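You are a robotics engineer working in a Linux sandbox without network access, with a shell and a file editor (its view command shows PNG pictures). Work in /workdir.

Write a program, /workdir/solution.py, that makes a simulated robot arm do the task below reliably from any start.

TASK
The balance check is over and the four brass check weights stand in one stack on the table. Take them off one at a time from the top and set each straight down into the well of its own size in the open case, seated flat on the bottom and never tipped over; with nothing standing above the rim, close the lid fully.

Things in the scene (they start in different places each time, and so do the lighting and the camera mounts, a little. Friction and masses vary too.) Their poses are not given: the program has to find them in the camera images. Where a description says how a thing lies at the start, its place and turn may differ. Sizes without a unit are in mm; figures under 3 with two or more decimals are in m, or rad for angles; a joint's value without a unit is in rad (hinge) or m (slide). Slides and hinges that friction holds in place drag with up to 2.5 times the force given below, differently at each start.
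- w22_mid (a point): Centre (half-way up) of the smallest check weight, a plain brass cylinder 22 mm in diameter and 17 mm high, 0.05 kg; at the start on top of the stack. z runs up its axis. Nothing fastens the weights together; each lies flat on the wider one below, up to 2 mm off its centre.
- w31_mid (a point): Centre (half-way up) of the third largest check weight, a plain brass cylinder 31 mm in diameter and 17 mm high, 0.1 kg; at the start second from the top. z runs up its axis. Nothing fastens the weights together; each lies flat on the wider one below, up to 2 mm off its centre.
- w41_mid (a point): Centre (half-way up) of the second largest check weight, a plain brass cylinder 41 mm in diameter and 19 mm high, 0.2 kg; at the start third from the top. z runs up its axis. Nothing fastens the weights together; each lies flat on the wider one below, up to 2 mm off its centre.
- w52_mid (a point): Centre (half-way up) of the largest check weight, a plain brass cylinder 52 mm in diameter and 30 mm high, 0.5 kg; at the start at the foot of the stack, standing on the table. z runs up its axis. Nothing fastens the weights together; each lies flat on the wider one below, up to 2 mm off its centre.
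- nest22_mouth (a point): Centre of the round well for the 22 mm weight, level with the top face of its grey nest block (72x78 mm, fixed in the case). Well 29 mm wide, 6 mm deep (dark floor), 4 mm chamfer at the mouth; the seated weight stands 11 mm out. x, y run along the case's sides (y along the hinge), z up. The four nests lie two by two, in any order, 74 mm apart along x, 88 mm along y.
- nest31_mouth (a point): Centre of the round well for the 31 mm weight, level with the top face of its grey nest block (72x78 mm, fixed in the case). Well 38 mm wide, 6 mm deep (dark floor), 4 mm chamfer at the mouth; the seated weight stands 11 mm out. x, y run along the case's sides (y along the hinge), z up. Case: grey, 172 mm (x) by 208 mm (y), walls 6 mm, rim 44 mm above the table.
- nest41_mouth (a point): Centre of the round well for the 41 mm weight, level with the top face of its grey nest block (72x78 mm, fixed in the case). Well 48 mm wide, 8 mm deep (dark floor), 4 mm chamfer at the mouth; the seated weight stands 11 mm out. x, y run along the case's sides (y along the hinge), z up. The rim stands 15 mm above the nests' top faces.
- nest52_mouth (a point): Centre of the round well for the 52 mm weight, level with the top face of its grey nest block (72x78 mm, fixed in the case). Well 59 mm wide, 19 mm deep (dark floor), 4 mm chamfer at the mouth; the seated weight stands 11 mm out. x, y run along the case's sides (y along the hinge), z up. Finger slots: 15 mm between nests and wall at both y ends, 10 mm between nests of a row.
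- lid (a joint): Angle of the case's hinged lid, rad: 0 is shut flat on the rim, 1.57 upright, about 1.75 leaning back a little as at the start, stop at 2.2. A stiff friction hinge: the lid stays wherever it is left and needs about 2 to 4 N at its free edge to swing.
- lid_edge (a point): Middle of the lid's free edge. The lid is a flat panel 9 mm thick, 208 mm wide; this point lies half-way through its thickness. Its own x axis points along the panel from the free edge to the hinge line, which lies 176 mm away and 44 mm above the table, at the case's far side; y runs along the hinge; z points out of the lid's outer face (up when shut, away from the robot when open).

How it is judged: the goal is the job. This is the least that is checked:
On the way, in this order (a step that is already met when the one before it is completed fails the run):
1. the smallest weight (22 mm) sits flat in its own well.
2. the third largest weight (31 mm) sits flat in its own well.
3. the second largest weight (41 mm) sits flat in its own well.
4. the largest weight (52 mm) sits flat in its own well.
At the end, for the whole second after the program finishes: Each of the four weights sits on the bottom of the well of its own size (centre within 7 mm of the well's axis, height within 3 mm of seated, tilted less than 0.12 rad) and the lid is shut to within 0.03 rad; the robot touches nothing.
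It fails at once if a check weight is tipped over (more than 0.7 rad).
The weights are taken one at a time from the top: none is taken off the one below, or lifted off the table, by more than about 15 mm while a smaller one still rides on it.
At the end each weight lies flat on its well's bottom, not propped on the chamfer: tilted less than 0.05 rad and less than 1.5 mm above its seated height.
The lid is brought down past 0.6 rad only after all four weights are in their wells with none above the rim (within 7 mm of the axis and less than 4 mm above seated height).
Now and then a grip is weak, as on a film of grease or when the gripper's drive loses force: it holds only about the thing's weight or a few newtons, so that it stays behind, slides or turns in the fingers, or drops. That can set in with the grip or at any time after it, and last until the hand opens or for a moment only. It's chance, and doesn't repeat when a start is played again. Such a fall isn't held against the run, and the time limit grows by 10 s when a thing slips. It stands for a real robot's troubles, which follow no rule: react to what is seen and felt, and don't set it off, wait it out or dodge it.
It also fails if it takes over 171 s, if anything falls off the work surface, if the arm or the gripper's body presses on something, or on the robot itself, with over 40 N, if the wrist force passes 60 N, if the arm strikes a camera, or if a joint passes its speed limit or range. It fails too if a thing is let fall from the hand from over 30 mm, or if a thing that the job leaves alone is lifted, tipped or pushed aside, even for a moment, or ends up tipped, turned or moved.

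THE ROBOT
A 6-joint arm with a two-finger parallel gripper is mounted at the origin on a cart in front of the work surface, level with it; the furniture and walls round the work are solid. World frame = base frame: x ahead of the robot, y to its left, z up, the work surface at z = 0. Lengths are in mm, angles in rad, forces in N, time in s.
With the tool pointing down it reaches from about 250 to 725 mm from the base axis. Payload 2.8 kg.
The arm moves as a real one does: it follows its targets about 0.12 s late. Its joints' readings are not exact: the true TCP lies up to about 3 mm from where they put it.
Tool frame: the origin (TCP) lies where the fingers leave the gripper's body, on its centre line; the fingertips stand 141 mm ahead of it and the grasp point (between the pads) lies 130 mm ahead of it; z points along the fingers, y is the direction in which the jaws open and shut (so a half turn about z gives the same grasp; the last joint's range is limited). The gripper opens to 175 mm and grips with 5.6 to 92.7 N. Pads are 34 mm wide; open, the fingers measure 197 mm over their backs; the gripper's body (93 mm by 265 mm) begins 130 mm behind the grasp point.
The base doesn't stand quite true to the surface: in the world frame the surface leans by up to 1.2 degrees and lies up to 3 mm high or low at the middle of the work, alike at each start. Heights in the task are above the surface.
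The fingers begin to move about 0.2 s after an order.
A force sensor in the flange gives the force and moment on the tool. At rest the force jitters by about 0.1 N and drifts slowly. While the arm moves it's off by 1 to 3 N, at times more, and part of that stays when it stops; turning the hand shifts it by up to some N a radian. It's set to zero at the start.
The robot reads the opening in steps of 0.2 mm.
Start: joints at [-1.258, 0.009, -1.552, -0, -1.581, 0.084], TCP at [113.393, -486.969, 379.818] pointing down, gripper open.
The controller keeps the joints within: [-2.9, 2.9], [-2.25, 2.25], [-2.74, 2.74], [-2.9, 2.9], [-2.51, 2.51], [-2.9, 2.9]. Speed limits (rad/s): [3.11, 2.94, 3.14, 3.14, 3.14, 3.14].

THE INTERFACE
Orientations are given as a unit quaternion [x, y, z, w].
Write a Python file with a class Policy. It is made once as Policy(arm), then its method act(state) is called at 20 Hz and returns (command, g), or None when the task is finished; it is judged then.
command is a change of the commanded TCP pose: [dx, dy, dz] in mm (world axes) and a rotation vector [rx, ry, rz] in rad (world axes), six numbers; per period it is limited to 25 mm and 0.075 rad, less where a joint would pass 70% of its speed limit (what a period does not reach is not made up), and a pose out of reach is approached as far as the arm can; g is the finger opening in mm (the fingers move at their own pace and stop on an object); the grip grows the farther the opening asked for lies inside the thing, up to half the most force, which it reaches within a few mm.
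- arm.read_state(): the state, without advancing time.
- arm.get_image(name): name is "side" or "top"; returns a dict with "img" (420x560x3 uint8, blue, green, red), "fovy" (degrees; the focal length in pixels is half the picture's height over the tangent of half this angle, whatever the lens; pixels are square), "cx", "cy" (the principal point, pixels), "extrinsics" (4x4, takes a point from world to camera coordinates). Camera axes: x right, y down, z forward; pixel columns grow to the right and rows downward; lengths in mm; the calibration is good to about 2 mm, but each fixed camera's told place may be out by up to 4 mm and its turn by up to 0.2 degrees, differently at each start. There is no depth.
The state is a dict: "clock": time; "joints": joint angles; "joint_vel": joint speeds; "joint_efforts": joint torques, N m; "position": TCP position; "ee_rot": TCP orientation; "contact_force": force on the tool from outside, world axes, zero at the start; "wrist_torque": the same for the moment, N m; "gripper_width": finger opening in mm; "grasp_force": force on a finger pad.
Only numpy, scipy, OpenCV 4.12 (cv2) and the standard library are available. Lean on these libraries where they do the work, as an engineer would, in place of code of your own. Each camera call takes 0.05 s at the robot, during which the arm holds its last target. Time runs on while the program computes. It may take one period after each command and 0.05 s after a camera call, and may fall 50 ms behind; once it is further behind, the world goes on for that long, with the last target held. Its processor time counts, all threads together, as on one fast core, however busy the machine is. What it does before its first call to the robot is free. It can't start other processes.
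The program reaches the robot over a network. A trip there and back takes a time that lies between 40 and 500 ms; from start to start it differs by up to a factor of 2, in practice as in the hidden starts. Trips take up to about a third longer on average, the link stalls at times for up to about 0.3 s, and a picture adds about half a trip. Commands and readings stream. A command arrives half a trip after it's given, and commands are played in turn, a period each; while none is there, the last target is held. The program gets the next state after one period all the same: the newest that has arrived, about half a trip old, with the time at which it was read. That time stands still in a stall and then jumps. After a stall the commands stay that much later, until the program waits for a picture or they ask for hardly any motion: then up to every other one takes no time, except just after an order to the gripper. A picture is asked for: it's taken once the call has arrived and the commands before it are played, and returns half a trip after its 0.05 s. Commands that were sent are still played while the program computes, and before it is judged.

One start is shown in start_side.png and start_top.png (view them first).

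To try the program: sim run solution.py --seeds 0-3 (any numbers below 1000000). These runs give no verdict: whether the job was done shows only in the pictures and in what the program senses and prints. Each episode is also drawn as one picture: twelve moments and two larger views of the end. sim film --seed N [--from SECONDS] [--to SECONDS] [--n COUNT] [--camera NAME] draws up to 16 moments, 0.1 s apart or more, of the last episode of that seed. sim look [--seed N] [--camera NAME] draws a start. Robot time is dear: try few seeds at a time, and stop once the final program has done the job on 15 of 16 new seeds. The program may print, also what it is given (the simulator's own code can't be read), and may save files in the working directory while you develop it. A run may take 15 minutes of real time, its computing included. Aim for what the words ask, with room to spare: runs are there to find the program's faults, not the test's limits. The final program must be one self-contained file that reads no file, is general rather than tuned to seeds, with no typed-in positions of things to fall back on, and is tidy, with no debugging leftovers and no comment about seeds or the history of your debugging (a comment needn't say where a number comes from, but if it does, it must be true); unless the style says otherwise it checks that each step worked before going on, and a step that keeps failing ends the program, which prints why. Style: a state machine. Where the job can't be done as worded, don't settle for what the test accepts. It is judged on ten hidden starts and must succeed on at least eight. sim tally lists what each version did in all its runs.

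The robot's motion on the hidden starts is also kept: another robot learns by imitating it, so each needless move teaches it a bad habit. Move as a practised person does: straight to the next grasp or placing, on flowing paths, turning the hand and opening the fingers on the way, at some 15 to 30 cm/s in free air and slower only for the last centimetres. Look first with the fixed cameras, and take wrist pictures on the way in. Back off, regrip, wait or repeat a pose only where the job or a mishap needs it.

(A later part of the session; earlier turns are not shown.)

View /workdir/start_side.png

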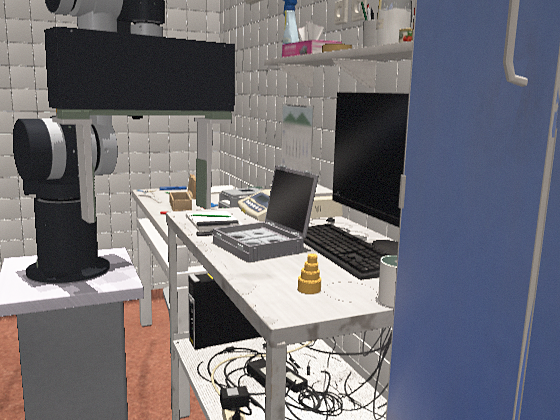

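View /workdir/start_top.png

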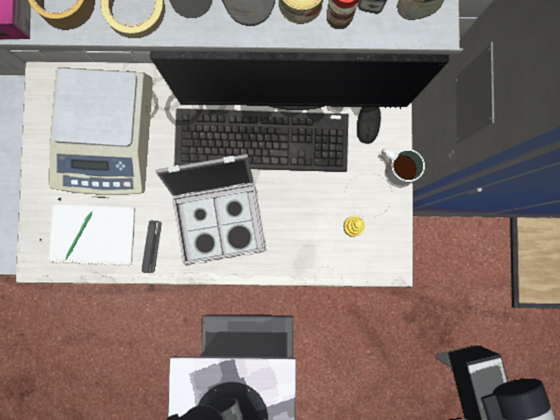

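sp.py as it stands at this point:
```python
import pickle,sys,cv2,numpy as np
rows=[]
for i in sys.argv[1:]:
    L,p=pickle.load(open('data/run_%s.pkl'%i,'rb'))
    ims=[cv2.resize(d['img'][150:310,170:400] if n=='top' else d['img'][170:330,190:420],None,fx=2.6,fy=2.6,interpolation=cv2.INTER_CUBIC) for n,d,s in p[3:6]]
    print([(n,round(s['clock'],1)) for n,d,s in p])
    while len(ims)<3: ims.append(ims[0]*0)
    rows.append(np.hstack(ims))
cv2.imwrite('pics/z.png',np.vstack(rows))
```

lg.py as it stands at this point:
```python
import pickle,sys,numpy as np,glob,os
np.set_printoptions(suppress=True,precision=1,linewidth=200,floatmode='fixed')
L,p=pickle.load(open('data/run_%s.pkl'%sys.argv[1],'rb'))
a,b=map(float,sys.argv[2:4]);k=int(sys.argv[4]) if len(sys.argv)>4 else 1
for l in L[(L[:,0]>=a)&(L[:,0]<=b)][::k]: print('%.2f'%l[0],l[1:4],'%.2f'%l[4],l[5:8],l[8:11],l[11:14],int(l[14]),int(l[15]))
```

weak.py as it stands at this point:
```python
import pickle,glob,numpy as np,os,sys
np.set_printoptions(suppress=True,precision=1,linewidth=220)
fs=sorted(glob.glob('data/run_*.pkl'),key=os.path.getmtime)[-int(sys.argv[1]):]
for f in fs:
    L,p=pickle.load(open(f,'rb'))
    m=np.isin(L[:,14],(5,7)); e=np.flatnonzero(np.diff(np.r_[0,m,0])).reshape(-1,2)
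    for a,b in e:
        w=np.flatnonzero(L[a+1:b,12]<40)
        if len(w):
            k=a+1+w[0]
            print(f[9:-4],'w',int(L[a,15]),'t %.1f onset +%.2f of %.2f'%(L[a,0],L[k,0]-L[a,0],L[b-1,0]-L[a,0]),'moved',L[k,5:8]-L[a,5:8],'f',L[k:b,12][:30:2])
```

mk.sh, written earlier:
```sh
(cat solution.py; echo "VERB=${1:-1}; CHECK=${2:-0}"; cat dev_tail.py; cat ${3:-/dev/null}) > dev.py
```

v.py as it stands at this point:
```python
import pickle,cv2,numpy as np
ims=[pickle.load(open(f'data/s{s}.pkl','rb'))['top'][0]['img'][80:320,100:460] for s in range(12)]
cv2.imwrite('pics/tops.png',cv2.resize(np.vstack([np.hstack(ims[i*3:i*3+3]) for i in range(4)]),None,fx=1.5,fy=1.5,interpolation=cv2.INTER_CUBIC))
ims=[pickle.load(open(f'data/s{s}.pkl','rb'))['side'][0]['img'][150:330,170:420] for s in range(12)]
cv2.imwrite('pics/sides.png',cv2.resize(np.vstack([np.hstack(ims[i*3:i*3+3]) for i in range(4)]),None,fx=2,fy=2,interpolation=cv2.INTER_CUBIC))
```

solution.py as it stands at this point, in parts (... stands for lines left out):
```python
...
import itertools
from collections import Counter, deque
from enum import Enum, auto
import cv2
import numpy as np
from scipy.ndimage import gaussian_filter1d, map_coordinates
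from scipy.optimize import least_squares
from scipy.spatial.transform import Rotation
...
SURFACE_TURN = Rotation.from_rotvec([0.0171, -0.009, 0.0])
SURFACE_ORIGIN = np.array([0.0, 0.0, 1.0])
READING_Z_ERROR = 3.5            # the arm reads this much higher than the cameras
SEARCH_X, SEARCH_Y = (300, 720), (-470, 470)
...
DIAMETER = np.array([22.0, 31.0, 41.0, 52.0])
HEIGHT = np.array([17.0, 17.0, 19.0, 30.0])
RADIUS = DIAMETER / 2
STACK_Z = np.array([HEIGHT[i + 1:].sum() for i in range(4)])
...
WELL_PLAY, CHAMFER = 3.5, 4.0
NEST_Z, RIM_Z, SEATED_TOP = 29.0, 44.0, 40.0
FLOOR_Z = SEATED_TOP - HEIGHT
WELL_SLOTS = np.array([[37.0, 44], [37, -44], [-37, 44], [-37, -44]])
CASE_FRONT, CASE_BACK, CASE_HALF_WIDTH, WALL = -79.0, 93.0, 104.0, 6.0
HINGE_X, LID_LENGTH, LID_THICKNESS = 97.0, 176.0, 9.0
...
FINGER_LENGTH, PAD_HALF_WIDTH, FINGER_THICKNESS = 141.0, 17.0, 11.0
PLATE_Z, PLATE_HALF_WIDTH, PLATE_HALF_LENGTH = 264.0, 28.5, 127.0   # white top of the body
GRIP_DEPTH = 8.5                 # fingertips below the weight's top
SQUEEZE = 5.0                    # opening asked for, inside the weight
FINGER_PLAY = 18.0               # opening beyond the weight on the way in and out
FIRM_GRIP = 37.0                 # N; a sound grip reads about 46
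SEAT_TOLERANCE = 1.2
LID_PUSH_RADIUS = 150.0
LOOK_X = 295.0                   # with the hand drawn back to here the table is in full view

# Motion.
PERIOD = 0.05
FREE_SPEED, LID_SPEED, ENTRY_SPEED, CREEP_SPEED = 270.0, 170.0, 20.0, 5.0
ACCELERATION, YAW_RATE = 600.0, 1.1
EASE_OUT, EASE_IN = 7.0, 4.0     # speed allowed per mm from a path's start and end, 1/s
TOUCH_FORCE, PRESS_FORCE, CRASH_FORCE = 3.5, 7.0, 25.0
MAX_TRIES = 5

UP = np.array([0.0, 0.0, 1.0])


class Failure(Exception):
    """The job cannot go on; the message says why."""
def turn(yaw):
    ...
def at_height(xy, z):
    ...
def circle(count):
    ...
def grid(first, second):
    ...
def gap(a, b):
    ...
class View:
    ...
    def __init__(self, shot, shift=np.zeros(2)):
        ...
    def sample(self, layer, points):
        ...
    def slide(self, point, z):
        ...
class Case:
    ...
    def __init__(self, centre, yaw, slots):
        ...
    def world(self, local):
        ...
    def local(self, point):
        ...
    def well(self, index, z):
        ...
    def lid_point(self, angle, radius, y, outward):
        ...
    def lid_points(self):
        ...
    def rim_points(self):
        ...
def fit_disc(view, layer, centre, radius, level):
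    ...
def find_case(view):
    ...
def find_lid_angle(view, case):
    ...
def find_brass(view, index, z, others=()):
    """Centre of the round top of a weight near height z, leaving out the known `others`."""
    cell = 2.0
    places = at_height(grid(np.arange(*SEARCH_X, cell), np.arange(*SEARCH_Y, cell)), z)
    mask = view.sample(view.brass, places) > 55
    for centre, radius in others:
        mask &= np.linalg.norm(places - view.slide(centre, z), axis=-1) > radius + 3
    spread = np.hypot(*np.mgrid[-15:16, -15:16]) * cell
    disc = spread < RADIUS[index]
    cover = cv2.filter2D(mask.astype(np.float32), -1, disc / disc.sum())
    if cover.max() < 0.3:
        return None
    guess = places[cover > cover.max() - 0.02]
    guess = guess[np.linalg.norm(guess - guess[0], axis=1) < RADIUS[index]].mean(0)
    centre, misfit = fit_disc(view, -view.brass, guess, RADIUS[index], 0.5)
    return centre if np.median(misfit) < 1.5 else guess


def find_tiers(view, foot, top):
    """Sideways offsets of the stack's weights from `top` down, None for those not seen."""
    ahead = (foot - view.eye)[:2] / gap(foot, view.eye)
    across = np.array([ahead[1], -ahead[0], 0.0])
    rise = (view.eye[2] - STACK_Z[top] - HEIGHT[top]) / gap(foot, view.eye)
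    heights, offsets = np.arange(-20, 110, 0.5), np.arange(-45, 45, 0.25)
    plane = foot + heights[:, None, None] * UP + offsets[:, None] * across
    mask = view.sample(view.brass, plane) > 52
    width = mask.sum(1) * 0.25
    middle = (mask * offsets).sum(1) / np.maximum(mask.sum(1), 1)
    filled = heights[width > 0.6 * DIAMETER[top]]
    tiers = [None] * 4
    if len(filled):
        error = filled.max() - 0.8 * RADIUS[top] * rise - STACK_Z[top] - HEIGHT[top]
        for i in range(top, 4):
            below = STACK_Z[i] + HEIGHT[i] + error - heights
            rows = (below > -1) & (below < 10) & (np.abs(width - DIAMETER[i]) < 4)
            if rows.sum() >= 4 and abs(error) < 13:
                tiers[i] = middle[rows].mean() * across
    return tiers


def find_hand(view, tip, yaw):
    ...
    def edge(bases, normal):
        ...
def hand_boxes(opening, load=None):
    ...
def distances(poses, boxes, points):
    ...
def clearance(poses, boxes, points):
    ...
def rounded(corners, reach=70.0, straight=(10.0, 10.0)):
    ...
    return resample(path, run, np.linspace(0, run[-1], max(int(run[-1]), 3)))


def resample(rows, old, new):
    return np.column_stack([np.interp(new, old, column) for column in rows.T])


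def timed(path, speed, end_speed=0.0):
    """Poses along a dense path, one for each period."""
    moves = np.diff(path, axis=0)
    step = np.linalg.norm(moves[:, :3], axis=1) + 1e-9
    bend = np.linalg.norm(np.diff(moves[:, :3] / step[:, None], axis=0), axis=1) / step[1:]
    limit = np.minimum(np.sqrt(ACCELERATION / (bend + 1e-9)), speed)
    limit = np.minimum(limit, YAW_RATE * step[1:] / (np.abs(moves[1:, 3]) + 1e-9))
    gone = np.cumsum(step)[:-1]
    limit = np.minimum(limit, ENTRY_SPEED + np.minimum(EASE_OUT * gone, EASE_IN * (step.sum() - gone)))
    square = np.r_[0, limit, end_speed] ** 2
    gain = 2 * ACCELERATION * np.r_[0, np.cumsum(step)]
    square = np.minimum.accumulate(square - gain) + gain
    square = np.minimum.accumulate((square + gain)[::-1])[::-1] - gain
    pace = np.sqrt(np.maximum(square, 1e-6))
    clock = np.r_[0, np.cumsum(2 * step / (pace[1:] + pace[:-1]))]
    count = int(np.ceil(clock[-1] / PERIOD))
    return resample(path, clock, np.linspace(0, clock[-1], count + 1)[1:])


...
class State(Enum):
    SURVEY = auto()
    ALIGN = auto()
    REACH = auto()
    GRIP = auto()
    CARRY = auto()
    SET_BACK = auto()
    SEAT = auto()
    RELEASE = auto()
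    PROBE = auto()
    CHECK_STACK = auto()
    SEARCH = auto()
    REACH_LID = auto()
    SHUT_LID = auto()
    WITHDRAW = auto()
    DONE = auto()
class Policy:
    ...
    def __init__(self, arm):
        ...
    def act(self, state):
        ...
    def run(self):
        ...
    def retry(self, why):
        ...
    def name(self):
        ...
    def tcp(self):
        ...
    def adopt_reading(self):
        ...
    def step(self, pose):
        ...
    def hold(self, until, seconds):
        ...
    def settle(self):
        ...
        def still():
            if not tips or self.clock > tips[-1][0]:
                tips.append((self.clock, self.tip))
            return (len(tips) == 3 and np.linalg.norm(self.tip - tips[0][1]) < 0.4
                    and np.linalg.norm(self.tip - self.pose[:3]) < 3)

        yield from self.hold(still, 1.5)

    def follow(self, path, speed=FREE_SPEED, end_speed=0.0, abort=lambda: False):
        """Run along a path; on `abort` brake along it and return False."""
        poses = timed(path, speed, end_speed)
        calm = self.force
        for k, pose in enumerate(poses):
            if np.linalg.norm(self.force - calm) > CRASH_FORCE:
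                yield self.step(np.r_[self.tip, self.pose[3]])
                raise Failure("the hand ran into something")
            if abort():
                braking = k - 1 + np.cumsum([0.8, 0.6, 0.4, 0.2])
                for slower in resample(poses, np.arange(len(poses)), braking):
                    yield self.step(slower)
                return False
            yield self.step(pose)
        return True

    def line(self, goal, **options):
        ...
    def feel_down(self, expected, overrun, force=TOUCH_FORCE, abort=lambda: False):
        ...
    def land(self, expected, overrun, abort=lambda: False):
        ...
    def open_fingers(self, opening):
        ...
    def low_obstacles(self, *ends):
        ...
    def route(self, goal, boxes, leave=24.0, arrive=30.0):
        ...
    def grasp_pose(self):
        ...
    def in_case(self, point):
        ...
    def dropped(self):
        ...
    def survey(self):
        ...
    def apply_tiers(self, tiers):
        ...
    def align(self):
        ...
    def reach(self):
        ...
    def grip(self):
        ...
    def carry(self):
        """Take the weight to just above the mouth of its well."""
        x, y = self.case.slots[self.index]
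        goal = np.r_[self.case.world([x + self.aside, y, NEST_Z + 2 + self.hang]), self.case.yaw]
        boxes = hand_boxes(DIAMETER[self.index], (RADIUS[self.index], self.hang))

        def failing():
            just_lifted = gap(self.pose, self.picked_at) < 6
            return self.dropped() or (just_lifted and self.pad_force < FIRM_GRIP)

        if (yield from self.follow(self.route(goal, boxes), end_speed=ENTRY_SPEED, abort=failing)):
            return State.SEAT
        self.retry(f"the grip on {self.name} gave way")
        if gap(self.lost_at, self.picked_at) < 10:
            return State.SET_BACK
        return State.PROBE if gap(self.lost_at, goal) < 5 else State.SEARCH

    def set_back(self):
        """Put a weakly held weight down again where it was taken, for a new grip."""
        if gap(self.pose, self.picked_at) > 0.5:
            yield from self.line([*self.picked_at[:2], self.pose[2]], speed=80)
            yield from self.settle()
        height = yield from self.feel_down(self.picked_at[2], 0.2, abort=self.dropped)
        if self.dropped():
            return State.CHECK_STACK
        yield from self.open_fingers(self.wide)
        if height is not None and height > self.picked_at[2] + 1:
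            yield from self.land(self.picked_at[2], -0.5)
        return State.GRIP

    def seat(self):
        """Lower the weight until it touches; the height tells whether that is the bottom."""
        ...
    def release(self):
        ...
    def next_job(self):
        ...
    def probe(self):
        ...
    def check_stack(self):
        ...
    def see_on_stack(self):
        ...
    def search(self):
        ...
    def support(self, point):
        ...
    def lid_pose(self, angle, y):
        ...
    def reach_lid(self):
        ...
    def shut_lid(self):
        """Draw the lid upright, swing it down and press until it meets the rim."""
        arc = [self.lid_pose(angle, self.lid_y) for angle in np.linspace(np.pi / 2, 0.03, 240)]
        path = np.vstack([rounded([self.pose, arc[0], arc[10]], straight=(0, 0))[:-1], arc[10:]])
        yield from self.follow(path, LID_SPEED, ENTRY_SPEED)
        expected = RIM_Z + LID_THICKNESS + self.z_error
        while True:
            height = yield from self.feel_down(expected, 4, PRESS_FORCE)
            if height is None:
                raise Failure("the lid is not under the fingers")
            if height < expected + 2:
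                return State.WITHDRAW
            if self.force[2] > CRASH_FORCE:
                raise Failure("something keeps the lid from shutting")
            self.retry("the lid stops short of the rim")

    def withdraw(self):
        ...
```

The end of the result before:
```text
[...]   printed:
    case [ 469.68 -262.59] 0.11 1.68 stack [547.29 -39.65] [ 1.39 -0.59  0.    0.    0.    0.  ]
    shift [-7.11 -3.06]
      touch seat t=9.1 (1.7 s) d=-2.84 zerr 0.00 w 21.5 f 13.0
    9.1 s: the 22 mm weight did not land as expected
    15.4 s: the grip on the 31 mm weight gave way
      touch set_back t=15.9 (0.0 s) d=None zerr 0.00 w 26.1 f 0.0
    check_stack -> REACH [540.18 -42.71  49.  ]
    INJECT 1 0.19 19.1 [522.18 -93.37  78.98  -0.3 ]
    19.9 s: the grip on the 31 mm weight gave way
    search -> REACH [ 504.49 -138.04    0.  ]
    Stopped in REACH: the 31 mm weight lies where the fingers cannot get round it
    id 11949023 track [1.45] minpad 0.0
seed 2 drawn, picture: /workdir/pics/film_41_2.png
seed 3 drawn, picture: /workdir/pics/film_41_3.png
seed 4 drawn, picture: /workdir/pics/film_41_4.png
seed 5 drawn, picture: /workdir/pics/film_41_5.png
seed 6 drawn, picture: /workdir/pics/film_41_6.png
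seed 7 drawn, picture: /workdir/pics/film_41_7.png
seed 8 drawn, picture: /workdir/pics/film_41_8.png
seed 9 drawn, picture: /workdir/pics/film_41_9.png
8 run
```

```bash
cd /workdir; python3 sp.py 3604800 9765798 11949023; python3 lg.py 9765798 4.5 6.6 1; python3 lg.py 10699708 10.3 13.6 2;  python3 lg.py 11949023 14.5 16 1; python3 weak.py 8
```

View /workdir/pics/z.png

```text
[('top', 0.1), ('side', 0.2), ('top', 3.6), ('top', 15.0), ('top', 22.2), ('top', 29.4), ('top', 36.8), ('top', 44.2)]
[('top', 0.1), ('side', 0.4), ('top', 4.1), ('side', 6.8), ('top', 8.9), ('side', 9.1), ('top', 23.9)]
[('top', 0.1), ('side', 0.3), ('top', 4.2), ('side', 16.9), ('top', 22.2)]
4.53 [513.7 -22.8  78.8] -0.09 [514.3 -21.6  90.3] [-2.3 -3.5  1.0] [40.0  0.0 40.0] 3 0
4.58 [513.7 -22.8  77.2] -0.09 [513.8 -21.7  86.9] [-1.2 -3.5  0.6] [40.0  0.0 40.0] 3 0
4.63 [513.7 -22.8  75.8] -0.09 [513.4 -21.7  83.6] [-1.2 -3.2 -0.2] [40.0  0.0 40.0] 3 0
4.68 [513.7 -22.8  75.1] -0.09 [513.2 -21.8  80.9] [-1.8 -3.0 -0.4] [40.0  0.0 40.0] 3 0
4.73 [513.7 -22.8  74.5] -0.09 [513.2 -21.8  78.7] [-1.7 -2.4  0.0] [40.0  0.0 40.0] 3 0
4.78 [513.7 -22.8  74.5] -0.09 [513.2 -21.9  76.9] [-1.6 -3.5  0.0] [40.0  0.0 17.0] 4 0
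4.84 [513.7 -22.8  74.5] -0.09 [513.3 -21.9  75.5] [-2.1 -2.8  0.1] [40.0  0.0 17.0] 4 0
4.89 [513.7 -22.8  74.5] -0.09 [513.4 -21.9  74.7] [-2.3 -3.2 -0.7] [40.0  0.0 17.0] 4 0
4.94 [513.7 -22.8  74.5] -0.09 [513.4 -22.0  74.2] [-2.1 -3.0  0.3] [40.0  0.0 17.0] 4 0
4.98 [513.7 -22.8  74.5] -0.09 [513.5 -21.9  74.1] [-2.2 -3.3  0.4] [40.0  0.0 17.0] 4 0
5.03 [513.7 -22.8  74.5] -0.09 [513.6 -21.9  74.1] [-2.0 -2.5  0.7] [40.0  0.0 17.0] 4 0
5.09 [513.7 -22.8  74.5] -0.09 [513.6 -22.1  74.0] [-1.8 -2.6  0.7] [34.4  0.0 17.0] 4 0
5.14 [513.7 -22.8  74.5] -0.09 [513.6 -22.3  74.1] [-1.6 -2.7  0.5] [24.7  0.0 17.0] 4 0
5.18 [513.7 -22.8  75.2] -0.09 [513.6 -22.4  74.0] [-1.9 -3.2  0.9] [20.7 47.0 17.0] 5 0
5.24 [513.7 -22.8  76.2] -0.09 [513.6 -22.5  74.0] [-1.9 -3.2  0.7] [20.5 46.3 17.0] 5 0
5.28 [513.7 -22.8  78.1] -0.09 [513.6 -22.6  74.0] [-1.6 -3.0  0.4] [20.5 46.3 17.0] 5 0
5.34 [513.7 -22.8  80.7] -0.09 [513.6 -22.7  74.1] [-1.7 -3.0 -0.1] [20.5 46.3 17.0] 5 0
5.38 [513.7 -22.8  83.4] -0.09 [513.6 -22.8  74.1] [-1.4 -2.8  1.3] [21.1 19.3 17.0] 5 0
5.43 [513.7 -23.0  85.2] -0.09 [513.6 -22.8  74.1] [-0.7 -3.0  0.4] [21.7  5.4 17.0] 5 0
5.49 [513.7 -23.3  86.3] -0.09 [512.7 -22.9  74.6] [-1.6 -3.6 -1.7] [21.7  4.4 17.0] 5 0
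5.54 [513.7 -23.4  86.9] -0.09 [512.0 -22.9  76.3] [-1.7 -3.3 -1.4] [21.5  4.3 17.0] 5 0
5.59 [513.7 -23.1  86.9] -0.09 [512.2 -22.9  79.0] [-1.3 -3.4 -1.0] [21.3  4.2 17.0] 6 0
5.64 [513.7 -22.8  86.9] -0.09 [512.9 -23.0  81.8] [-2.1 -3.2  0.3] [19.3  0.0 17.0] 6 0
5.68 [513.7 -22.8  86.9] -0.09 [513.4 -23.2  83.6] [-1.3 -3.4  0.7] [17.9  0.0 17.0] 6 0
5.74 [513.7 -22.8  86.9] -0.09 [513.7 -23.3  85.2] [-1.5 -3.1  0.6] [17.3  0.0 17.0] 6 0
5.78 [513.7 -22.8  86.9] -0.09 [513.8 -23.3  85.8] [-1.7 -3.5  0.5] [17.1  0.0 17.0] 6 0
5.83 [513.7 -22.8  86.9] -0.09 [513.6 -23.3  85.9] [-2.1 -3.6 -0.0] [17.1  0.0 17.0] 6 0
5.89 [513.7 -22.8  87.5] -0.09 [513.5 -23.3  85.9] [-1.8 -3.5 -0.2] [16.9  0.0 17.0] 10 0
5.93 [513.7 -22.8  88.5] -0.09 [513.4 -23.2  86.0] [-1.9 -3.3  0.0] [16.9  0.0 17.0] 10 0
5.99 [513.7 -22.8  90.2] -0.09 [513.3 -23.3  85.9] [-1.6 -3.1 -0.2] [16.9  0.0 17.0] 10 0
6.04 [513.7 -22.8  92.6] -0.09 [513.3 -23.2  86.1] [-1.2 -3.4 -0.6] [16.9  0.0 17.0] 10 0
6.09 [513.7 -22.8  94.9] -0.09 [513.2 -23.2  86.6] [-1.5 -3.2 -1.0] [16.9  0.0 17.0] 10 0
6.14 [513.7 -22.8  96.8] -0.09 [513.2 -23.2  87.7] [-1.7 -3.0 -0.8] [16.9  0.0 17.0] 10 0
6.19 [513.7 -22.8  98.4] -0.09 [513.2 -23.2  89.3] [-2.1 -3.4 -0.7] [16.9  0.0 17.0] 10 0
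6.23 [513.7 -22.8  99.8] -0.09 [513.3 -23.3  91.1] [-2.1 -3.4 -0.8] [16.9  0.0 17.0] 10 0
6.28 [513.7 -22.8 100.4] -0.09 [513.5 -23.3  93.5] [-2.2 -3.2 -0.4] [16.9  0.0 17.0] 10 0
6.33 [513.7 -22.8 101.0] -0.09 [513.7 -23.2  95.7] [-2.0 -3.1  0.1] [16.9  0.0 17.0] 10 0
6.38 [513.7 -22.8 101.0] -0.09 [513.9 -23.1  97.6] [-1.6 -3.1 -0.1] [16.9  0.0 17.0] 10 0
6.44 [513.7 -22.8 101.0] -0.09 [513.9 -23.1  99.2] [-1.5 -2.6 -0.1] [16.9  0.0 17.0] 10 0
6.48 [513.7 -22.8 101.0] -0.09 [513.9 -23.1  99.9] [-1.2 -3.0  0.0] [16.9  0.0 17.0] 10 0
6.53 [513.7 -22.8 101.0] -0.09 [513.8 -23.1 100.4] [-1.3 -2.8 -0.1] [16.9  0.0 17.0] 10 0
6.58 [513.7 -22.8 101.0] -0.09 [513.7 -23.1 100.6] [-1.6 -3.1  0.1] [16.9  0.0 17.0] 10 0
10.34 [523.5  45.7  57.5] -0.11 [523.4  45.7  57.7] [-2.9  1.2  0.1] [49.0  0.0 26.0] 4 1
10.44 [523.5  45.7  57.5] -0.11 [523.5  45.7  57.5] [-3.1  1.4  0.3] [46.2  0.0 26.0] 4 1
10.53 [523.5  45.7  57.5] -0.11 [523.5  45.6  57.4] [-3.2 -0.0  1.2] [30.6  4.8 26.0] 4 1
10.63 [523.5  45.7  59.2] -0.11 [523.5  45.6  57.4] [-3.1  1.3  2.3] [29.7 46.4 26.0] 5 1
10.73 [523.5  45.7  63.7] -0.11 [523.5  45.6  57.4] [-2.6  1.4  2.9] [29.7 46.4 26.0] 5 1
10.84 [523.5  45.4  68.4] -0.11 [523.5  45.7  57.3] [-3.1  1.4  0.2] [30.2 14.2 26.0] 5 1
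10.94 [523.5  45.0  70.1] -0.11 [521.6  45.5  58.3] [-3.0  1.4 -2.2] [30.2 14.0 26.0] 5 1
11.04 [523.5  45.7  70.1] -0.11 [521.8  45.7  63.4] [-3.3  1.7 -1.1] [30.2 14.0 26.0] 6 1
11.14 [523.5  45.7  70.1] -0.11 [523.0  45.9  67.7] [-2.5  1.4 -1.2] [30.2 14.0 26.0] 6 1
11.24 [523.5  45.7  70.1] -0.11 [523.2  46.0  68.9] [-2.6  1.1 -1.0] [30.2 14.0 26.0] 6 1
11.33 [523.5  45.7  68.1] -0.11 [523.1  45.8  69.0] [-2.6  0.6 -1.1] [30.2 14.0 26.0] 6 1
11.37 [523.5  45.7  66.1] -0.11 [523.1  45.8  69.0] [-2.6  0.9 -1.3] [30.2 14.0 26.0] 6 1
11.37 [523.5  45.7  65.0] -0.11 [523.1  45.8  69.0] [-2.6  0.9 -1.3] [30.2 14.0 26.0] 6 1
11.63 [523.5  45.7  65.0] -0.11 [523.1  45.8  69.0] [-2.2  0.4 -1.3] [30.2 14.0 26.0] 6 1
11.74 [523.5  45.7  65.0] -0.11 [523.7  45.9  69.1] [-3.0  0.6 -1.3] [30.2 14.0 26.0] 6 1
11.84 [523.5  45.7  64.4] -0.11 [524.7  46.1  68.4] [-2.7  1.0 -0.8] [30.2 14.0 26.0] 6 1
11.93 [523.5  45.7  62.7] -0.11 [524.2  45.9  66.7] [-2.5  1.0 -1.3] [30.2 14.0 26.0] 6 1
12.04 [523.5  45.7  61.7] -0.11 [523.6  45.9  65.2] [-2.5  1.4 -1.3] [30.2 14.0 26.0] 6 1
12.14 [523.5  45.7  60.0] -0.11 [523.7  45.8  64.0] [-2.7  1.5 -0.7] [30.2 14.0 26.0] 6 1
12.24 [523.5  45.7  58.3] -0.11 [523.5  45.8  62.0] [-2.3  1.6 -0.6] [30.2 14.0 26.0] 6 1
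12.34 [523.5  45.7  58.3] -0.11 [523.3  45.7  59.9] [-3.1  1.6 -0.7] [30.2 14.0 26.0] 6 1
12.44 [523.5  45.7  57.8] -0.11 [523.2  45.6  58.3] [-3.4  1.4 -0.9] [30.2 14.0 26.0] 6 1
12.53 [523.5  45.7  57.3] -0.11 [523.2  45.6  57.7] [-3.0  1.3 -0.4] [30.2 14.0 26.0] 6 1
12.64 [523.5  45.7  56.8] -0.11 [523.4  45.7  57.5] [-2.7  1.9 -0.4] [30.2 14.0 26.0] 6 1
12.73 [523.5  45.7  56.5] -0.11 [523.5  45.6  57.2] [-3.1  1.7  1.9] [30.2 14.0 49.0] 6 1
12.83 [523.5  45.7  56.5] -0.11 [523.5  45.7  56.8] [-2.7  1.1  1.9] [30.2 14.0 49.0] 6 1
12.94 [523.5  45.7  56.5] -0.11 [523.5  45.6  56.3] [-2.8  1.7  1.7] [30.4 14.0 49.0] 6 1
13.04 [523.5  45.7  56.5] -0.11 [523.4  45.6  56.1] [-2.9  1.8  0.6] [33.2  0.0 49.0] 6 1
13.14 [523.5  45.7  56.5] -0.11 [523.3  45.6  56.0] [-2.9  1.7  0.5] [46.6  0.0 26.0] 4 1
13.24 [523.5  45.7  56.5] -0.11 [523.2  45.7  55.9] [-2.7  1.5  0.9] [48.8  0.0 26.0] 4 1
13.33 [523.5  45.7  56.5] -0.11 [523.3  45.8  55.9] [-3.0  1.5  0.9] [49.0  0.0 26.0] 4 1
13.44 [523.5  45.7  56.5] -0.11 [523.2  45.8  55.9] [-2.8  1.4  0.7] [37.0  0.0 26.0] 4 1
13.53 [523.5  45.7  57.2] -0.11 [523.3  45.8  55.9] [-2.5  1.1  1.1] [29.9 46.4 26.0] 5 1
14.52 [540.2 -42.7  57.5] -0.39 [540.9 -44.0  65.1] [-0.8  2.8 -1.1] [49.0  0.0 26.0] 4 1
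14.57 [540.2 -42.7  57.5] -0.39 [540.5 -44.0  62.5] [-0.5  2.7 -0.3] [49.0  0.0 26.0] 4 1
14.61 [540.2 -42.7  57.5] -0.39 [540.2 -43.9  60.8] [-0.2  2.0 -0.9] [49.0  0.0 26.0] 4 1
14.67 [540.2 -42.7  57.5] -0.39 [540.0 -43.8  59.0] [-0.4  1.9 -0.6] [49.0  0.0 26.0] 4 1
14.71 [540.2 -42.7  57.5] -0.39 [540.0 -43.7  58.3] [-0.3  2.3 -0.1] [49.0  0.0 26.0] 4 1
14.76 [540.2 -42.7  57.5] -0.39 [540.0 -43.6  57.8] [-0.9  2.3 -0.1] [49.0  0.0 26.0] 4 1
14.80 [540.2 -42.7  57.5] -0.39 [540.0 -43.4  57.6] [-1.2  2.6 -0.4] [49.0  0.0 26.0] 4 1
14.86 [540.2 -42.7  57.5] -0.39 [540.1 -43.3  57.5] [-1.5  2.4  0.1] [47.2  0.0 26.0] 4 1
14.91 [540.2 -42.7  57.5] -0.39 [540.2 -43.2  57.5] [-0.7  2.6  0.2] [38.8  0.0 26.0] 4 1
14.95 [540.2 -42.7  57.5] -0.39 [540.2 -43.1  57.5] [-0.7  2.5  0.1] [31.4  0.0 26.0] 4 1
15.01 [540.2 -42.7  58.2] -0.39 [540.2 -43.1  57.5] [-0.9  2.3  1.0] [29.7 46.4 26.0] 5 1
15.06 [540.2 -42.7  59.3] -0.39 [540.2 -43.1  57.5] [-0.9  2.6  1.1] [29.7 46.4 26.0] 5 1
15.12 [540.2 -42.7  61.2] -0.39 [540.2 -43.1  57.5] [-1.1  2.2  1.1] [29.7 46.4 26.0] 5 1
15.15 [540.2 -42.7  63.9] -0.39 [540.2 -43.1  57.5] [-0.8  2.3  2.5] [29.7 46.4 26.0] 5 1
15.22 [540.2 -42.7  66.8] -0.39 [540.2 -43.0  57.3] [-0.6  2.5  1.1] [30.6  5.8 26.0] 5 1
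15.26 [540.1 -43.0  68.6] -0.39 [540.1 -43.0  57.2] [-1.1  2.5  0.4] [30.8  3.2 26.0] 5 1
15.32 [540.0 -43.3  69.7] -0.39 [540.1 -43.0  57.2] [-0.8  2.2  0.1] [30.8  2.8 26.0] 5 1
15.37 [539.9 -43.5  70.3] -0.39 [540.1 -43.0  57.2] [-0.9  2.7  0.4] [30.8  2.8 26.0] 5 1
15.41 [540.0 -43.1  70.3] -0.39 [539.7 -43.0  57.2] [-0.2  2.4 -1.0] [30.8  2.8 26.0] 6 1
15.46 [540.2 -42.7  70.3] -0.39 [538.4 -42.9  58.1] [-0.9  2.0 -2.5] [30.8  2.8 26.0] 6 1
15.52 [540.2 -42.7  70.3] -0.39 [538.0 -42.9  60.8] [-1.3  2.3 -1.3] [30.6  2.8 26.0] 6 1
15.57 [540.2 -42.7  70.3] -0.39 [538.6 -42.8  63.7] [-0.9  2.8 -0.7] [29.9  0.7 26.0] 6 1
15.62 [540.2 -42.7  70.3] -0.39 [539.3 -42.8  66.3] [-0.6  2.7 -0.2] [27.3  0.0 26.0] 6 1
15.66 [540.2 -42.7  70.3] -0.39 [539.7 -42.7  67.9] [-0.3  3.0  0.1] [26.5  0.0 26.0] 6 1
15.71 [540.2 -42.7  70.3] -0.39 [540.0 -42.7  68.9] [-0.5  2.4 -0.4] [26.3  0.0 26.0] 6 1
15.76 [540.2 -42.7  70.3] -0.39 [540.0 -42.7  69.3] [-0.7  2.3 -0.5] [26.1  0.0 26.0] 6 1
15.82 [540.2 -42.7  70.3] -0.39 [539.9 -42.7  69.4] [-0.3  2.9 -0.5] [26.1  0.0 26.0] 6 1
15.86 [540.2 -42.7  70.9] -0.39 [539.9 -42.7  69.4] [-0.4  2.7 -0.7] [26.1  0.0 26.0] 10 1
15.92 [540.2 -42.7  71.8] -0.39 [539.8 -42.7  69.4] [-0.2  2.8 -0.7] [26.1  0.0 26.0] 10 1
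15.97 [540.2 -42.7  73.5] -0.39 [539.8 -42.7  69.5] [-0.6  2.6 -0.5] [26.1  0.0 26.0] 10 1
13896808 w 1 t 9.6 onset +1.04 of 1.45 moved [-23.7  81.1  20.7] f [1.5 0.  0.  0.  0. ]
8635608 w 3 t 20.9 onset +1.40 of 1.81 moved [ -28.5 -126.6   60.9] f [0. 0. 0. 0. 0.]
3604800 w 1 t 11.2 onset +1.06 of 1.46 moved [-1.  93.3 37.4] f [8.4 0.  0.  0.  0. ]
9765798 w 0 t 5.2 onset +0.20 of 0.36 moved [ 0.  -0.4  0. ] f [19.3  4.4]
9765798 w 1 t 20.6 onset +0.94 of 1.35 moved [-46.1 -76.   18.1] f [0. 0. 0. 0. 0.]
4626169 w 2 t 14.8 onset +1.05 of 1.45 moved [-3.6 83.8 29.1] f [4.1 0.  0.  0.  0. ]
11949023 w 0 t 5.3 onset +2.39 of 3.68 moved [-111.2 -270.9  -35.1] f [20.7 12.6 12.5 12.5 12.5 12.5 12.5 12.5 12.5 12.5 12.5 12.5 12.5 14.9]
11949023 w 1 t 15.0 onset +0.21 of 0.36 moved [-0.   0.1 -0.2] f [5.8 2.8]
11949023 w 1 t 18.5 onset +0.99 of 1.40 moved [-24.  -71.3  22.1] f [0. 0. 0. 0. 0.]
10699708 w 1 t 10.6 onset +0.20 of 0.35 moved [-0.1 -0.  -0.1] f [15.6 14. ]
10699708 w 1 t 13.5 onset +0.81 of 1.20 moved [ -1.7 -44.1  22.1] f [0.9 0.  0.  0.  0. ]
9104625 w 3 t 25.4 onset +1.64 of 2.05 moved [ 16.5 151.6  58.5] f [0.8 0.  0.  0.  0. ]
```

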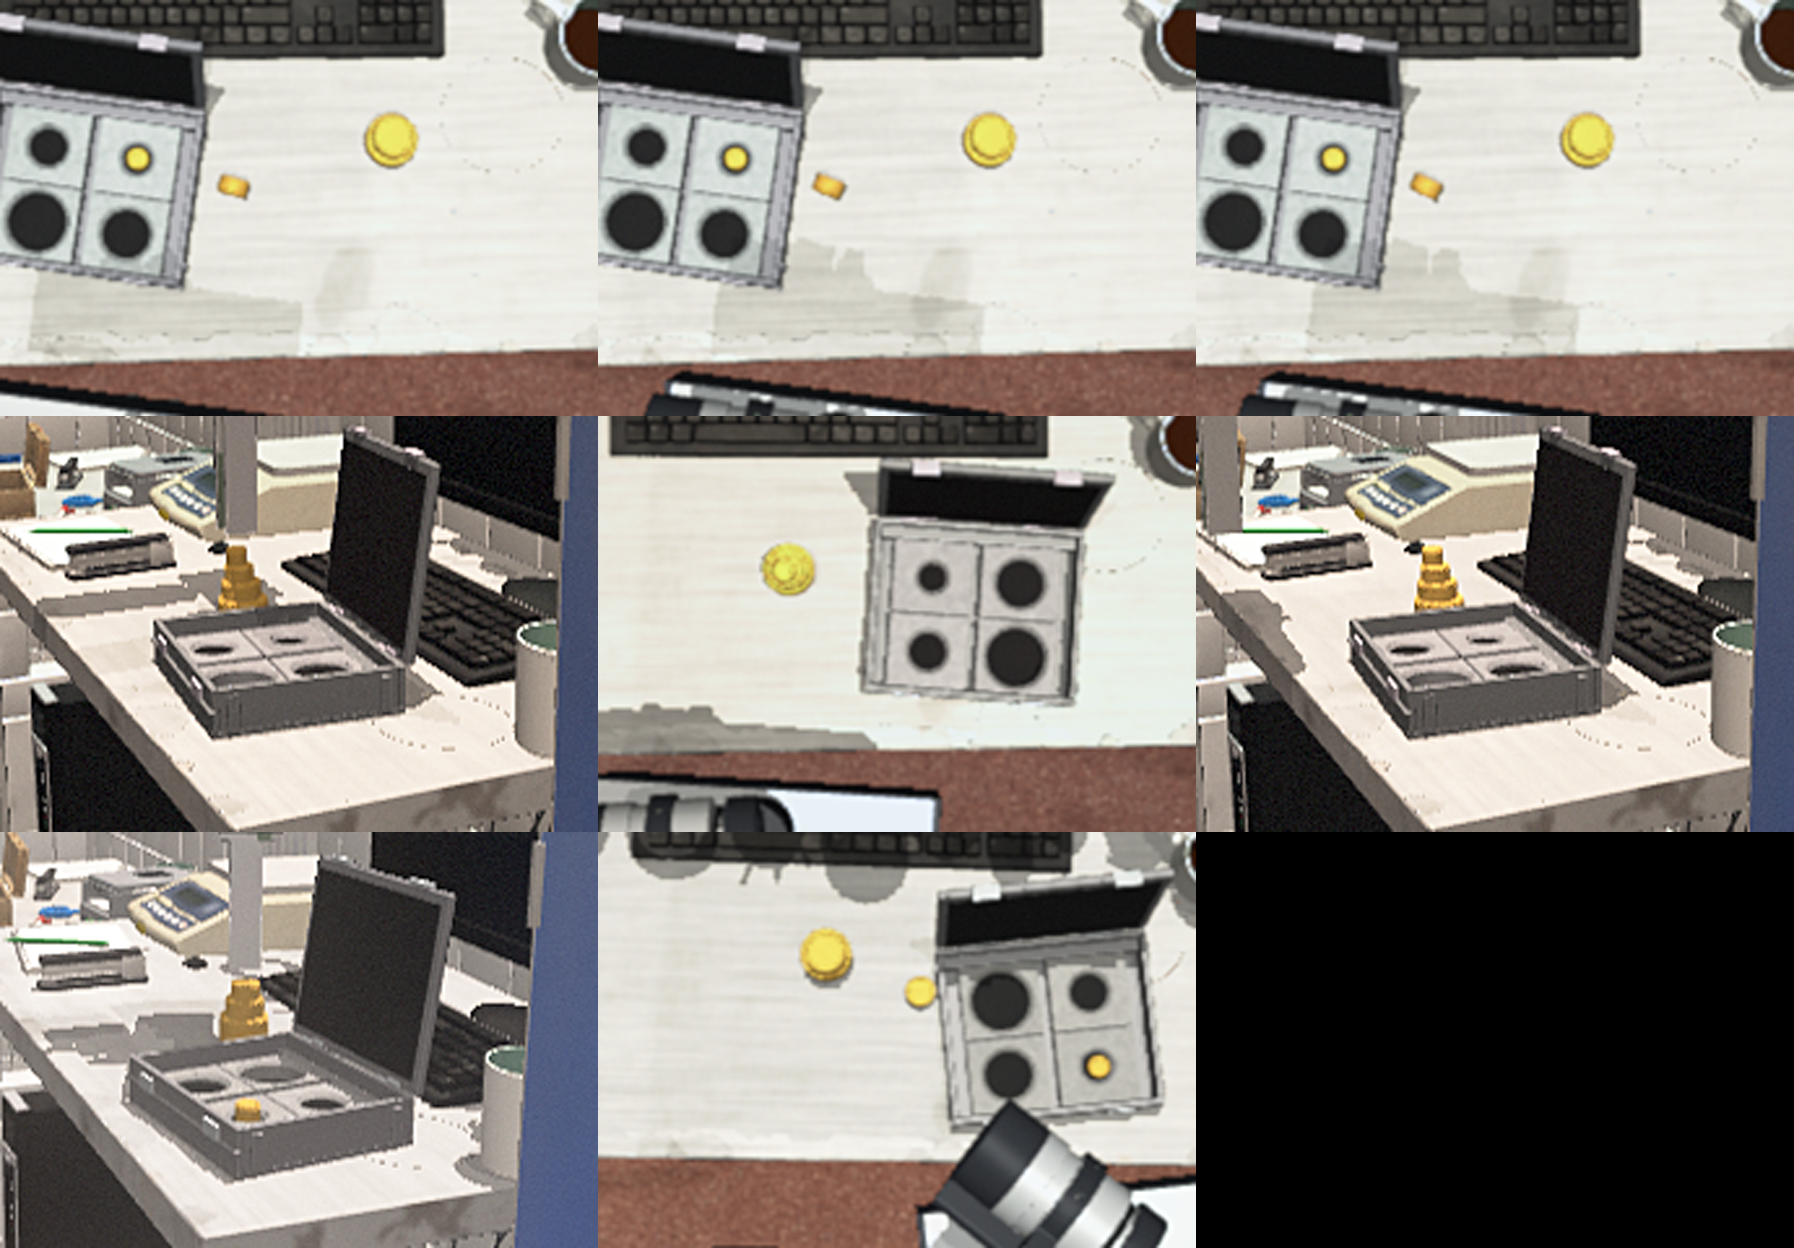

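```bash
cd /workdir; python3 - <<'E'
from solution import *
import pickle
np.set_printoptions(suppress=True,precision=0,linewidth=220)
L,p=pickle.load(open('data/run_9765798.pkl','rb'))
v=View(p[3][1]); foot=np.array([517.4,-24.2,0])
ahead = (foot - v.eye)[:2] / gap(foot, v.eye); across = np.array([ahead[1], -ahead[0], 0.0])
pl=foot+np.arange(100,20,-3.)[:,None,None]*UP+np.arange(-36,37,2.4)[:,None]*across
print(v.sample(v.brass,pl).astype(int)); print(find_tiers(v,foot,0))
E
```

```text
[[ 25  24  23  24  25  22  24  20  15  21  22  20  20  21  21  20  19  18  20  18  21  23  23  21  20  18  20  17  19  17  17]
 [ 22  22  21  22  23  21  20  22  18  19  21  21  20  21  21  18  16  14  14  13  14  14  14  14  14  13  14  13  16  11  10]
 [ 16  18  17  16  14  10   9  18  14   5   6   7   6   7   8   8   8   9   8  10   9  10  10   9  10  10  10  10  10  11  11]
 [  6  11   5   0  -4  -4  -1  -1   2  21  22  21  21  19  18  17  10   8   8  10  10  11  12  11  10  10  10  10  11  11  11]
 [ 13   1  -2   0   0   0   0   3  36  46  59  62  60  60  59  47  23   6   8  10  11  10  10  10  10  10  10  10  11  10   9]
 [  5   4   0   0   0   0   0  13  63  63  64  63  62  61  63  59  35   6   9  10  10  10  10  10  10  11  10  10  11  10  11]
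 [ 12  13   7   5   3   1   1  11  52  57  59  60  59  57  57  51  29   5  10  11  12  11  11  11  10  11  10  10  10  10  10]
 [ 10  10  11  13  14  14  10  15  47  53  56  54  56  55  52  44  23   4   8   9   9  10  11  10   9   9   9   9   9  10  10]
 [  9  10   9  10  10   9   5  13  48  49  52  52  52  52  52  43  22   6   8   8  10   9   9  10  10  10  10  11  11  11   9]
 [  9  10   7   8   9   8   9  23  47  50  50  52  51  51  49  44  37  31  19  11   9   8   9  10  10   9   9   9  10  10  10]
 [  9  10   8   8   7   6  28  58  58  52  54  54  54  53  52  52  55  57  39  28  10  10  11  11  10  10  11  10   9  10  11]
 [ 10  11  14  16  13   9  41  76  69  59  57  60  62  62  63  62  61  61  52  37   8   9  10  11  11  11  11  11  10   9  11]
 [ 17  18  10   9   9   7  27  55  64  60  54  60  60  61  63  61  55  51  49  32   6   8  10  11  11  11  10  10  11  10  10]
 [  9  11   9   9   9   7  16  39  57  57  53  50  55  53  53  54  51  48  45  29   3   7  10  11  10  10  11  11  11   9  10]
 [ 10   9   8   8   6   4  18  42  59  58  50  50  54  54  52  53  51  48  43  27  12  15   9  10  10  10  11  10  10  10  10]
 [ 11  10   8   7   7  24  53  62  56  54  49  51  54  52  52  51  49  48  46  47  53  39  16  13  11  10   9   9  10   9  11]
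 [  9   8   8   6   4  52  94  97  75  56  50  56  55  47  51  53  51  51  52  55  66  57  26  11  12  12   9  10  12  11  11]
 [  9   8   9   5   3  49  96 108  95  73  51  57  59  57  58  58  57  59  64  62  59  58  29  11  10  12  11  10  10  11  11]
 [  9  10   8   4   3  38  72  83  85  76  53  59  62  67  63  59  60  60  57  53  48  54  21   6   7  14  16  15  13  12  10]
 [  9   9   9   6   3  29  48  58  60  57  54  56  54  55  55  56  55  53  53  52  47  48  22   5   4   7   8   7   9  16  10]
 [  8   8   9   5   9  40  53  54  55  58  58  50  52  54  54  52  50  51  53  51  47  42  30  18   8   7   7   6   8  10  15]
 [  8   8   8   7  38  73  56  55  62  65  62  51  51  55  54  54  54  51  48  49  44  43  55  48  23  10   7   8   8   8   7]
 [  8   7   6  15  90  98  69  59  62  64  58  47  50  54  53  52  51  51  50  48  45  46  66  67  51  20   6   8   9  16  12]
 [  7   4   4  19 107 109  91  78  78  78  69  55  51  53  52  53  51  51  52  52  54  61  68  66  59  25   6   7   6   4  10]
 [ 13   8   2  14  81  96  79  86 102 103  92  77  55  60  57  62  61  60  61  63  63  61  61  58  51  25   8   6  10  14  10]
 [ 15  13   6  10  54  64  68  74  93  87  79  78  59  60  53  58  59  53  50  52  52  48  48  42  32  17   7   4   5   8  13]
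 [ 16  15   8  10  40  43  49  39  45  40  36  40  32  32  29  32  33  25  20  18  15  14  15  10   6   3   3   3   2   2   2]]
[None, array([-6.,  3., -0.]), array([-4.,  2., -0.]), array([-3.,  1., -0.])]
```

```bash
cd /workdir; python3 - <<'E'
s=open('solution.py').read()
def R(a,b):
    global s
    assert s.count(a)==1,a
    s=s.replace(a,b)
def between(a,b,new):
    global s
    i=s.index(a); j=s.index(b,i); s=s[:i]+new+s[j:]
R("""    mask = view.sample(view.brass, places) > 55
""","""    mask = view.sample(view.brass, places) > 22 + 0.13 * view.sample(view.grey, places)
""")
R("""    mask = view.sample(view.brass, plane) > 52
""","""    brass = view.sample(view.brass, plane)
    mask = brass > max(0.5 * np.median(brass[brass > 40]) + 4, 32) if brass.max() > 40 else brass > 40
""")
R("EASE_OUT, EASE_IN = 7.0, 4.0     # speed allowed per mm from a path's start and end, 1/s","EASE_IN, EASE_OUT = 4.0, 6.0     # speed allowed per mm from a path's end, and from a lift's start\nLIFT_SPEED = 10.0")
R("def timed(path, speed, end_speed=0.0):","def timed(path, speed=FREE_SPEED, end_speed=0.0, lifting=False):")
R("""    limit = np.minimum(limit, ENTRY_SPEED + np.minimum(EASE_OUT * gone, EASE_IN * (step.sum() - gone)))
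""","""    limit = np.minimum(limit, ENTRY_SPEED + EASE_IN * (step.sum() - gone))
    if lifting:
        limit = np.minimum(limit, LIFT_SPEED + EASE_OUT * gone)
""")
between("    def follow","    def line",'''    def follow(self, path, abort=lambda: False, **timing):
        """Run along a path; on `abort` brake along it and return False."""
        poses = timed(path, **timing)
        calm = self.force
        for k, pose in enumerate(poses):
            if np.linalg.norm(self.force - calm) > CRASH_FORCE:
                yield self.step(np.r_[self.tip, self.pose[3]])
                raise Failure("the hand ran into something")
            if abort():
                count = int(np.linalg.norm(pose[:3] - self.pose[:3]) / PERIOD / 60)
                braking = k - 1 + np.cumsum(np.arange(count, 0, -1) / (count + 1))
                for slower in resample(poses, np.arange(len(poses)), braking):
                    yield self.step(slower)
                return False
            yield self.step(pose)
        return True

''')
R("""        if (yield from self.follow(self.route(goal, boxes), end_speed=ENTRY_SPEED, abort=failing)):
""","""        path = self.route(goal, boxes)
        if (yield from self.follow(path, failing, end_speed=ENTRY_SPEED, lifting=True)):
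""")
R("self.follow(path, LID_SPEED, ENTRY_SPEED)","self.follow(path, speed=LID_SPEED, end_speed=ENTRY_SPEED)")
between("        if gap(self.pose, self.picked_at) > 0.5:","    def seat",'''        if gap(self.pose, self.picked_at) > 0.5:
            yield from self.line([*self.picked_at[:2], self.pose[2]], speed=80)
        yield from self.settle()
        level = self.picked_at[2]
        height = yield from self.feel_down(level, -0.6, abort=self.dropped)
        if self.dropped():
            return State.CHECK_STACK
        yield from self.open_fingers(self.wide)
        if height is not None:
            yield from self.land(level, -0.6)
        return State.GRIP

''')
R("MAX_TRIES = 5","MAX_TRIES = 4")
open('solution.py','w').write(s)
E
cat > t.py <<'E'
from solution import *
import pickle,glob
np.set_printoptions(suppress=True,precision=1,linewidth=220)
for s in range(12):
    d=pickle.load(open(f'data/s{s}.pkl','rb'));T=View(d['top'][0]);S=View(d['side'][0])
    f=find_brass(T,3,18); t=find_tiers(S,at_height(f,0.),0)
    print(s,f,np.array([np.nan if x is None else x[0] for x in t])-t[2][0],[find_brass(T,i,29,[(at_height(f,40.),27)]) for i in (0,3)])
L,p=pickle.load(open('data/run_9765798.pkl','rb')); print(find_tiers(View(p[3][1]),np.array([517.4,-24.2,0]),0))
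E
python3 t.py
cat > inj2.py <<'E'

_Q=Policy
class Policy(_Q):
    """dev only: aim one weight beside its well once"""
    done=False
    def carry(s):
        k=int(abs(s.case.centre[1])); idx,off={76:(0,(9,0)),269:(3,(0,6)),55:(1,(5.5,0)),54:(1,(5.5,0))}.get(k,(2,(0,-10)))
        if s.index==idx and not s.done:
            s.done=True; s.case.centre+=off; print('OFFSET',idx,off)
            r=yield from super().carry(); s.case.centre-=off; return r
        return (yield from super().carry())
E
sh mk.sh 0 0 inj2.py; sim run dev.py --seeds 0-3
```

```text
0 [ 544.9 -157.4   18. ] [1.9 1.4 0.  1.6] [None, None]
1 [567.6 -31.8  18. ] [ 0.1 -0.2  0.   2. ] [None, None]
2 [ 520.4 -270.9   18. ] [-0.  -0.5  0.   0.3] [None, None]
3 [492.8 -76.7  18. ] [0.  0.6 0.  0.5] [None, None]
4 [ 541.7 -230.4   18. ] [ 3.4  1.9  0.  -1.3] [None, None]
5 [518.  -22.4  18. ] [-2.1 -1.6  0.   1.5] [None, None]
6 [ 460.5 -144.1   18. ] [-3.2 -2.2  0.   2.1] [None, None]
7 [524.   47.9  18. ] [-0.6 -0.1  0.  -0.7] [None, None]
8 [ 505.7 -275.6   18. ] [1.4 1.7 0.  0.7] [None, None]
9 [547.3 -39.6  18. ] [ 1.3  1.5  0.  -0.5] [None, None]
10 [ 479.3 -198.7   18. ] [-0.  -1.6  0.   2. ] [None, None]
11 [ 483.8 -148.6   18. ] [-1.2 -1.   0.   0.7] [None, None]
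[array([-7.5,  2.9, -0. ]), array([-5.5,  2.1, -0. ]), array([-3.8,  1.5, -0. ]), array([-2.3,  0.9, -0. ])]
seed 0: ran (39.18 s, 0.11 s of it while the program computed)
  peaks (forces smoothed over 0.04 s; joint_speed as a share of its limit): {'wrist_N': 38.79, 'joint_speed': 0.35}
  printed:
    case [483.63  76.34] -0.2 1.7 stack [ 544.87 -157.43] [ 0.35 -0.17 -0.27  0.13 -1.65  0.81]
    shift [-4.39 -2.52]
    OFFSET 2 (0, -10)
      touch seat t=18.9 (0.6 s) d=7.96 zerr 0.01 w 39.8 f 46.4
      touch seat t=19.6 (0.4 s) d=7.74 zerr 0.01 w 39.8 f 46.4
    19.6 s: the 41 mm weight did not land as expected
    id 9300037 track [ 0.57  0.58 10.02  1.6 ] minpad 46.3
seed 1: ran (44.1 s, 0.12 s of it while the program computed)
  peaks (forces smoothed over 0.04 s; joint_speed as a share of its limit): {'wrist_N': 32.27, 'joint_speed': 0.38}
  printed:
    case [ 488.39 -269.18] 0.18 1.71 stack [567.65 -31.85] [-1.91  0.86 -2.13  0.95 -2.02  0.9 ]
    shift [ 1.87 -6.4 ]
    5.2 s: the grip on the 22 mm weight gave way
      touch set_back t=5.3 (0.0 s) d=None zerr 0.00 w 21.7 f 2.5
    6.3 s: the grip on the 22 mm weight gave way
      touch set_back t=6.4 (0.0 s) d=None zerr 0.00 w 21.3 f 13.3
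    7.5 s: the grip on the 22 mm weight gave way
      touch set_back t=8.7 (1.0 s) d=None zerr 0.00 w 21.5 f 3.2
    OFFSET 2 (0, -10)
      touch seat t=24.2 (0.4 s) d=7.96 zerr 0.04 w 39.8 f 46.4
      touch seat t=25.0 (0.4 s) d=7.8 zerr 0.04 w 39.8 f 46.4
    25.0 s: the 41 mm weight did not land as expected
    id 9443884 track [ 1.46  0.99 11.24  0.74] minpad 46.3
seed 2: ran (42.13 s, 0.11 s of it while the program computed)
  peaks (forces smoothed over 0.04 s; joint_speed as a share of its limit): {'wrist_N': 39.12, 'joint_speed': 0.24}
  printed:
    case [477.53 -54.96] -0.17 1.77 stack [ 520.45 -270.92] [-0.38  0.19 -0.84  0.42 -0.34  0.17]
    3.3 s: the hand is not to be seen from above
    shift [0. 0.]
    shift [-5.05 -1.88]
    OFFSET 2 (0, -10)
      touch seat t=20.3 (0.6 s) d=7.8 zerr -0.04 w 39.6 f 46.4
      touch seat t=21.0 (0.4 s) d=7.6 zerr -0.04 w 39.6 f 46.4
    21.0 s: the 41 mm weight did not land as expected
    id 7336923 track [ 1.19  0.94 10.83  0.9 ] minpad 46.3
seed 3: ran (37.94 s, 0.11 s of it while the program computed)
  peaks (forces smoothed over 0.04 s; joint_speed as a share of its limit): {'wrist_N': 29.91, 'joint_speed': 0.21}
  printed:
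    case [ 477.78 -248.86] 0.03 1.75 stack [492.78 -76.65] [-0.42  0.18  0.08 -0.03 -0.45  0.19]
    shift [-1.43  1.72]
    OFFSET 2 (0, -10)
      touch seat t=17.7 (0.6 s) d=7.97 zerr 0.04 w 39.8 f 46.4
      touch seat t=18.5 (0.4 s) d=7.84 zerr 0.04 w 39.8 f 46.4
    18.5 s: the 41 mm weight did not land as expected
    id 10029168 track [ 0.73  0.61 10.54  0.55] minpad 39.2
seed 0 drawn, picture: /workdir/pics/film_45_0.png
seed 1 drawn, picture: /workdir/pics/film_45_1.png
seed 2 drawn, picture: /workdir/pics/film_45_2.png
seed 3 drawn, picture: /workdir/pics/film_45_3.png
4 run
```

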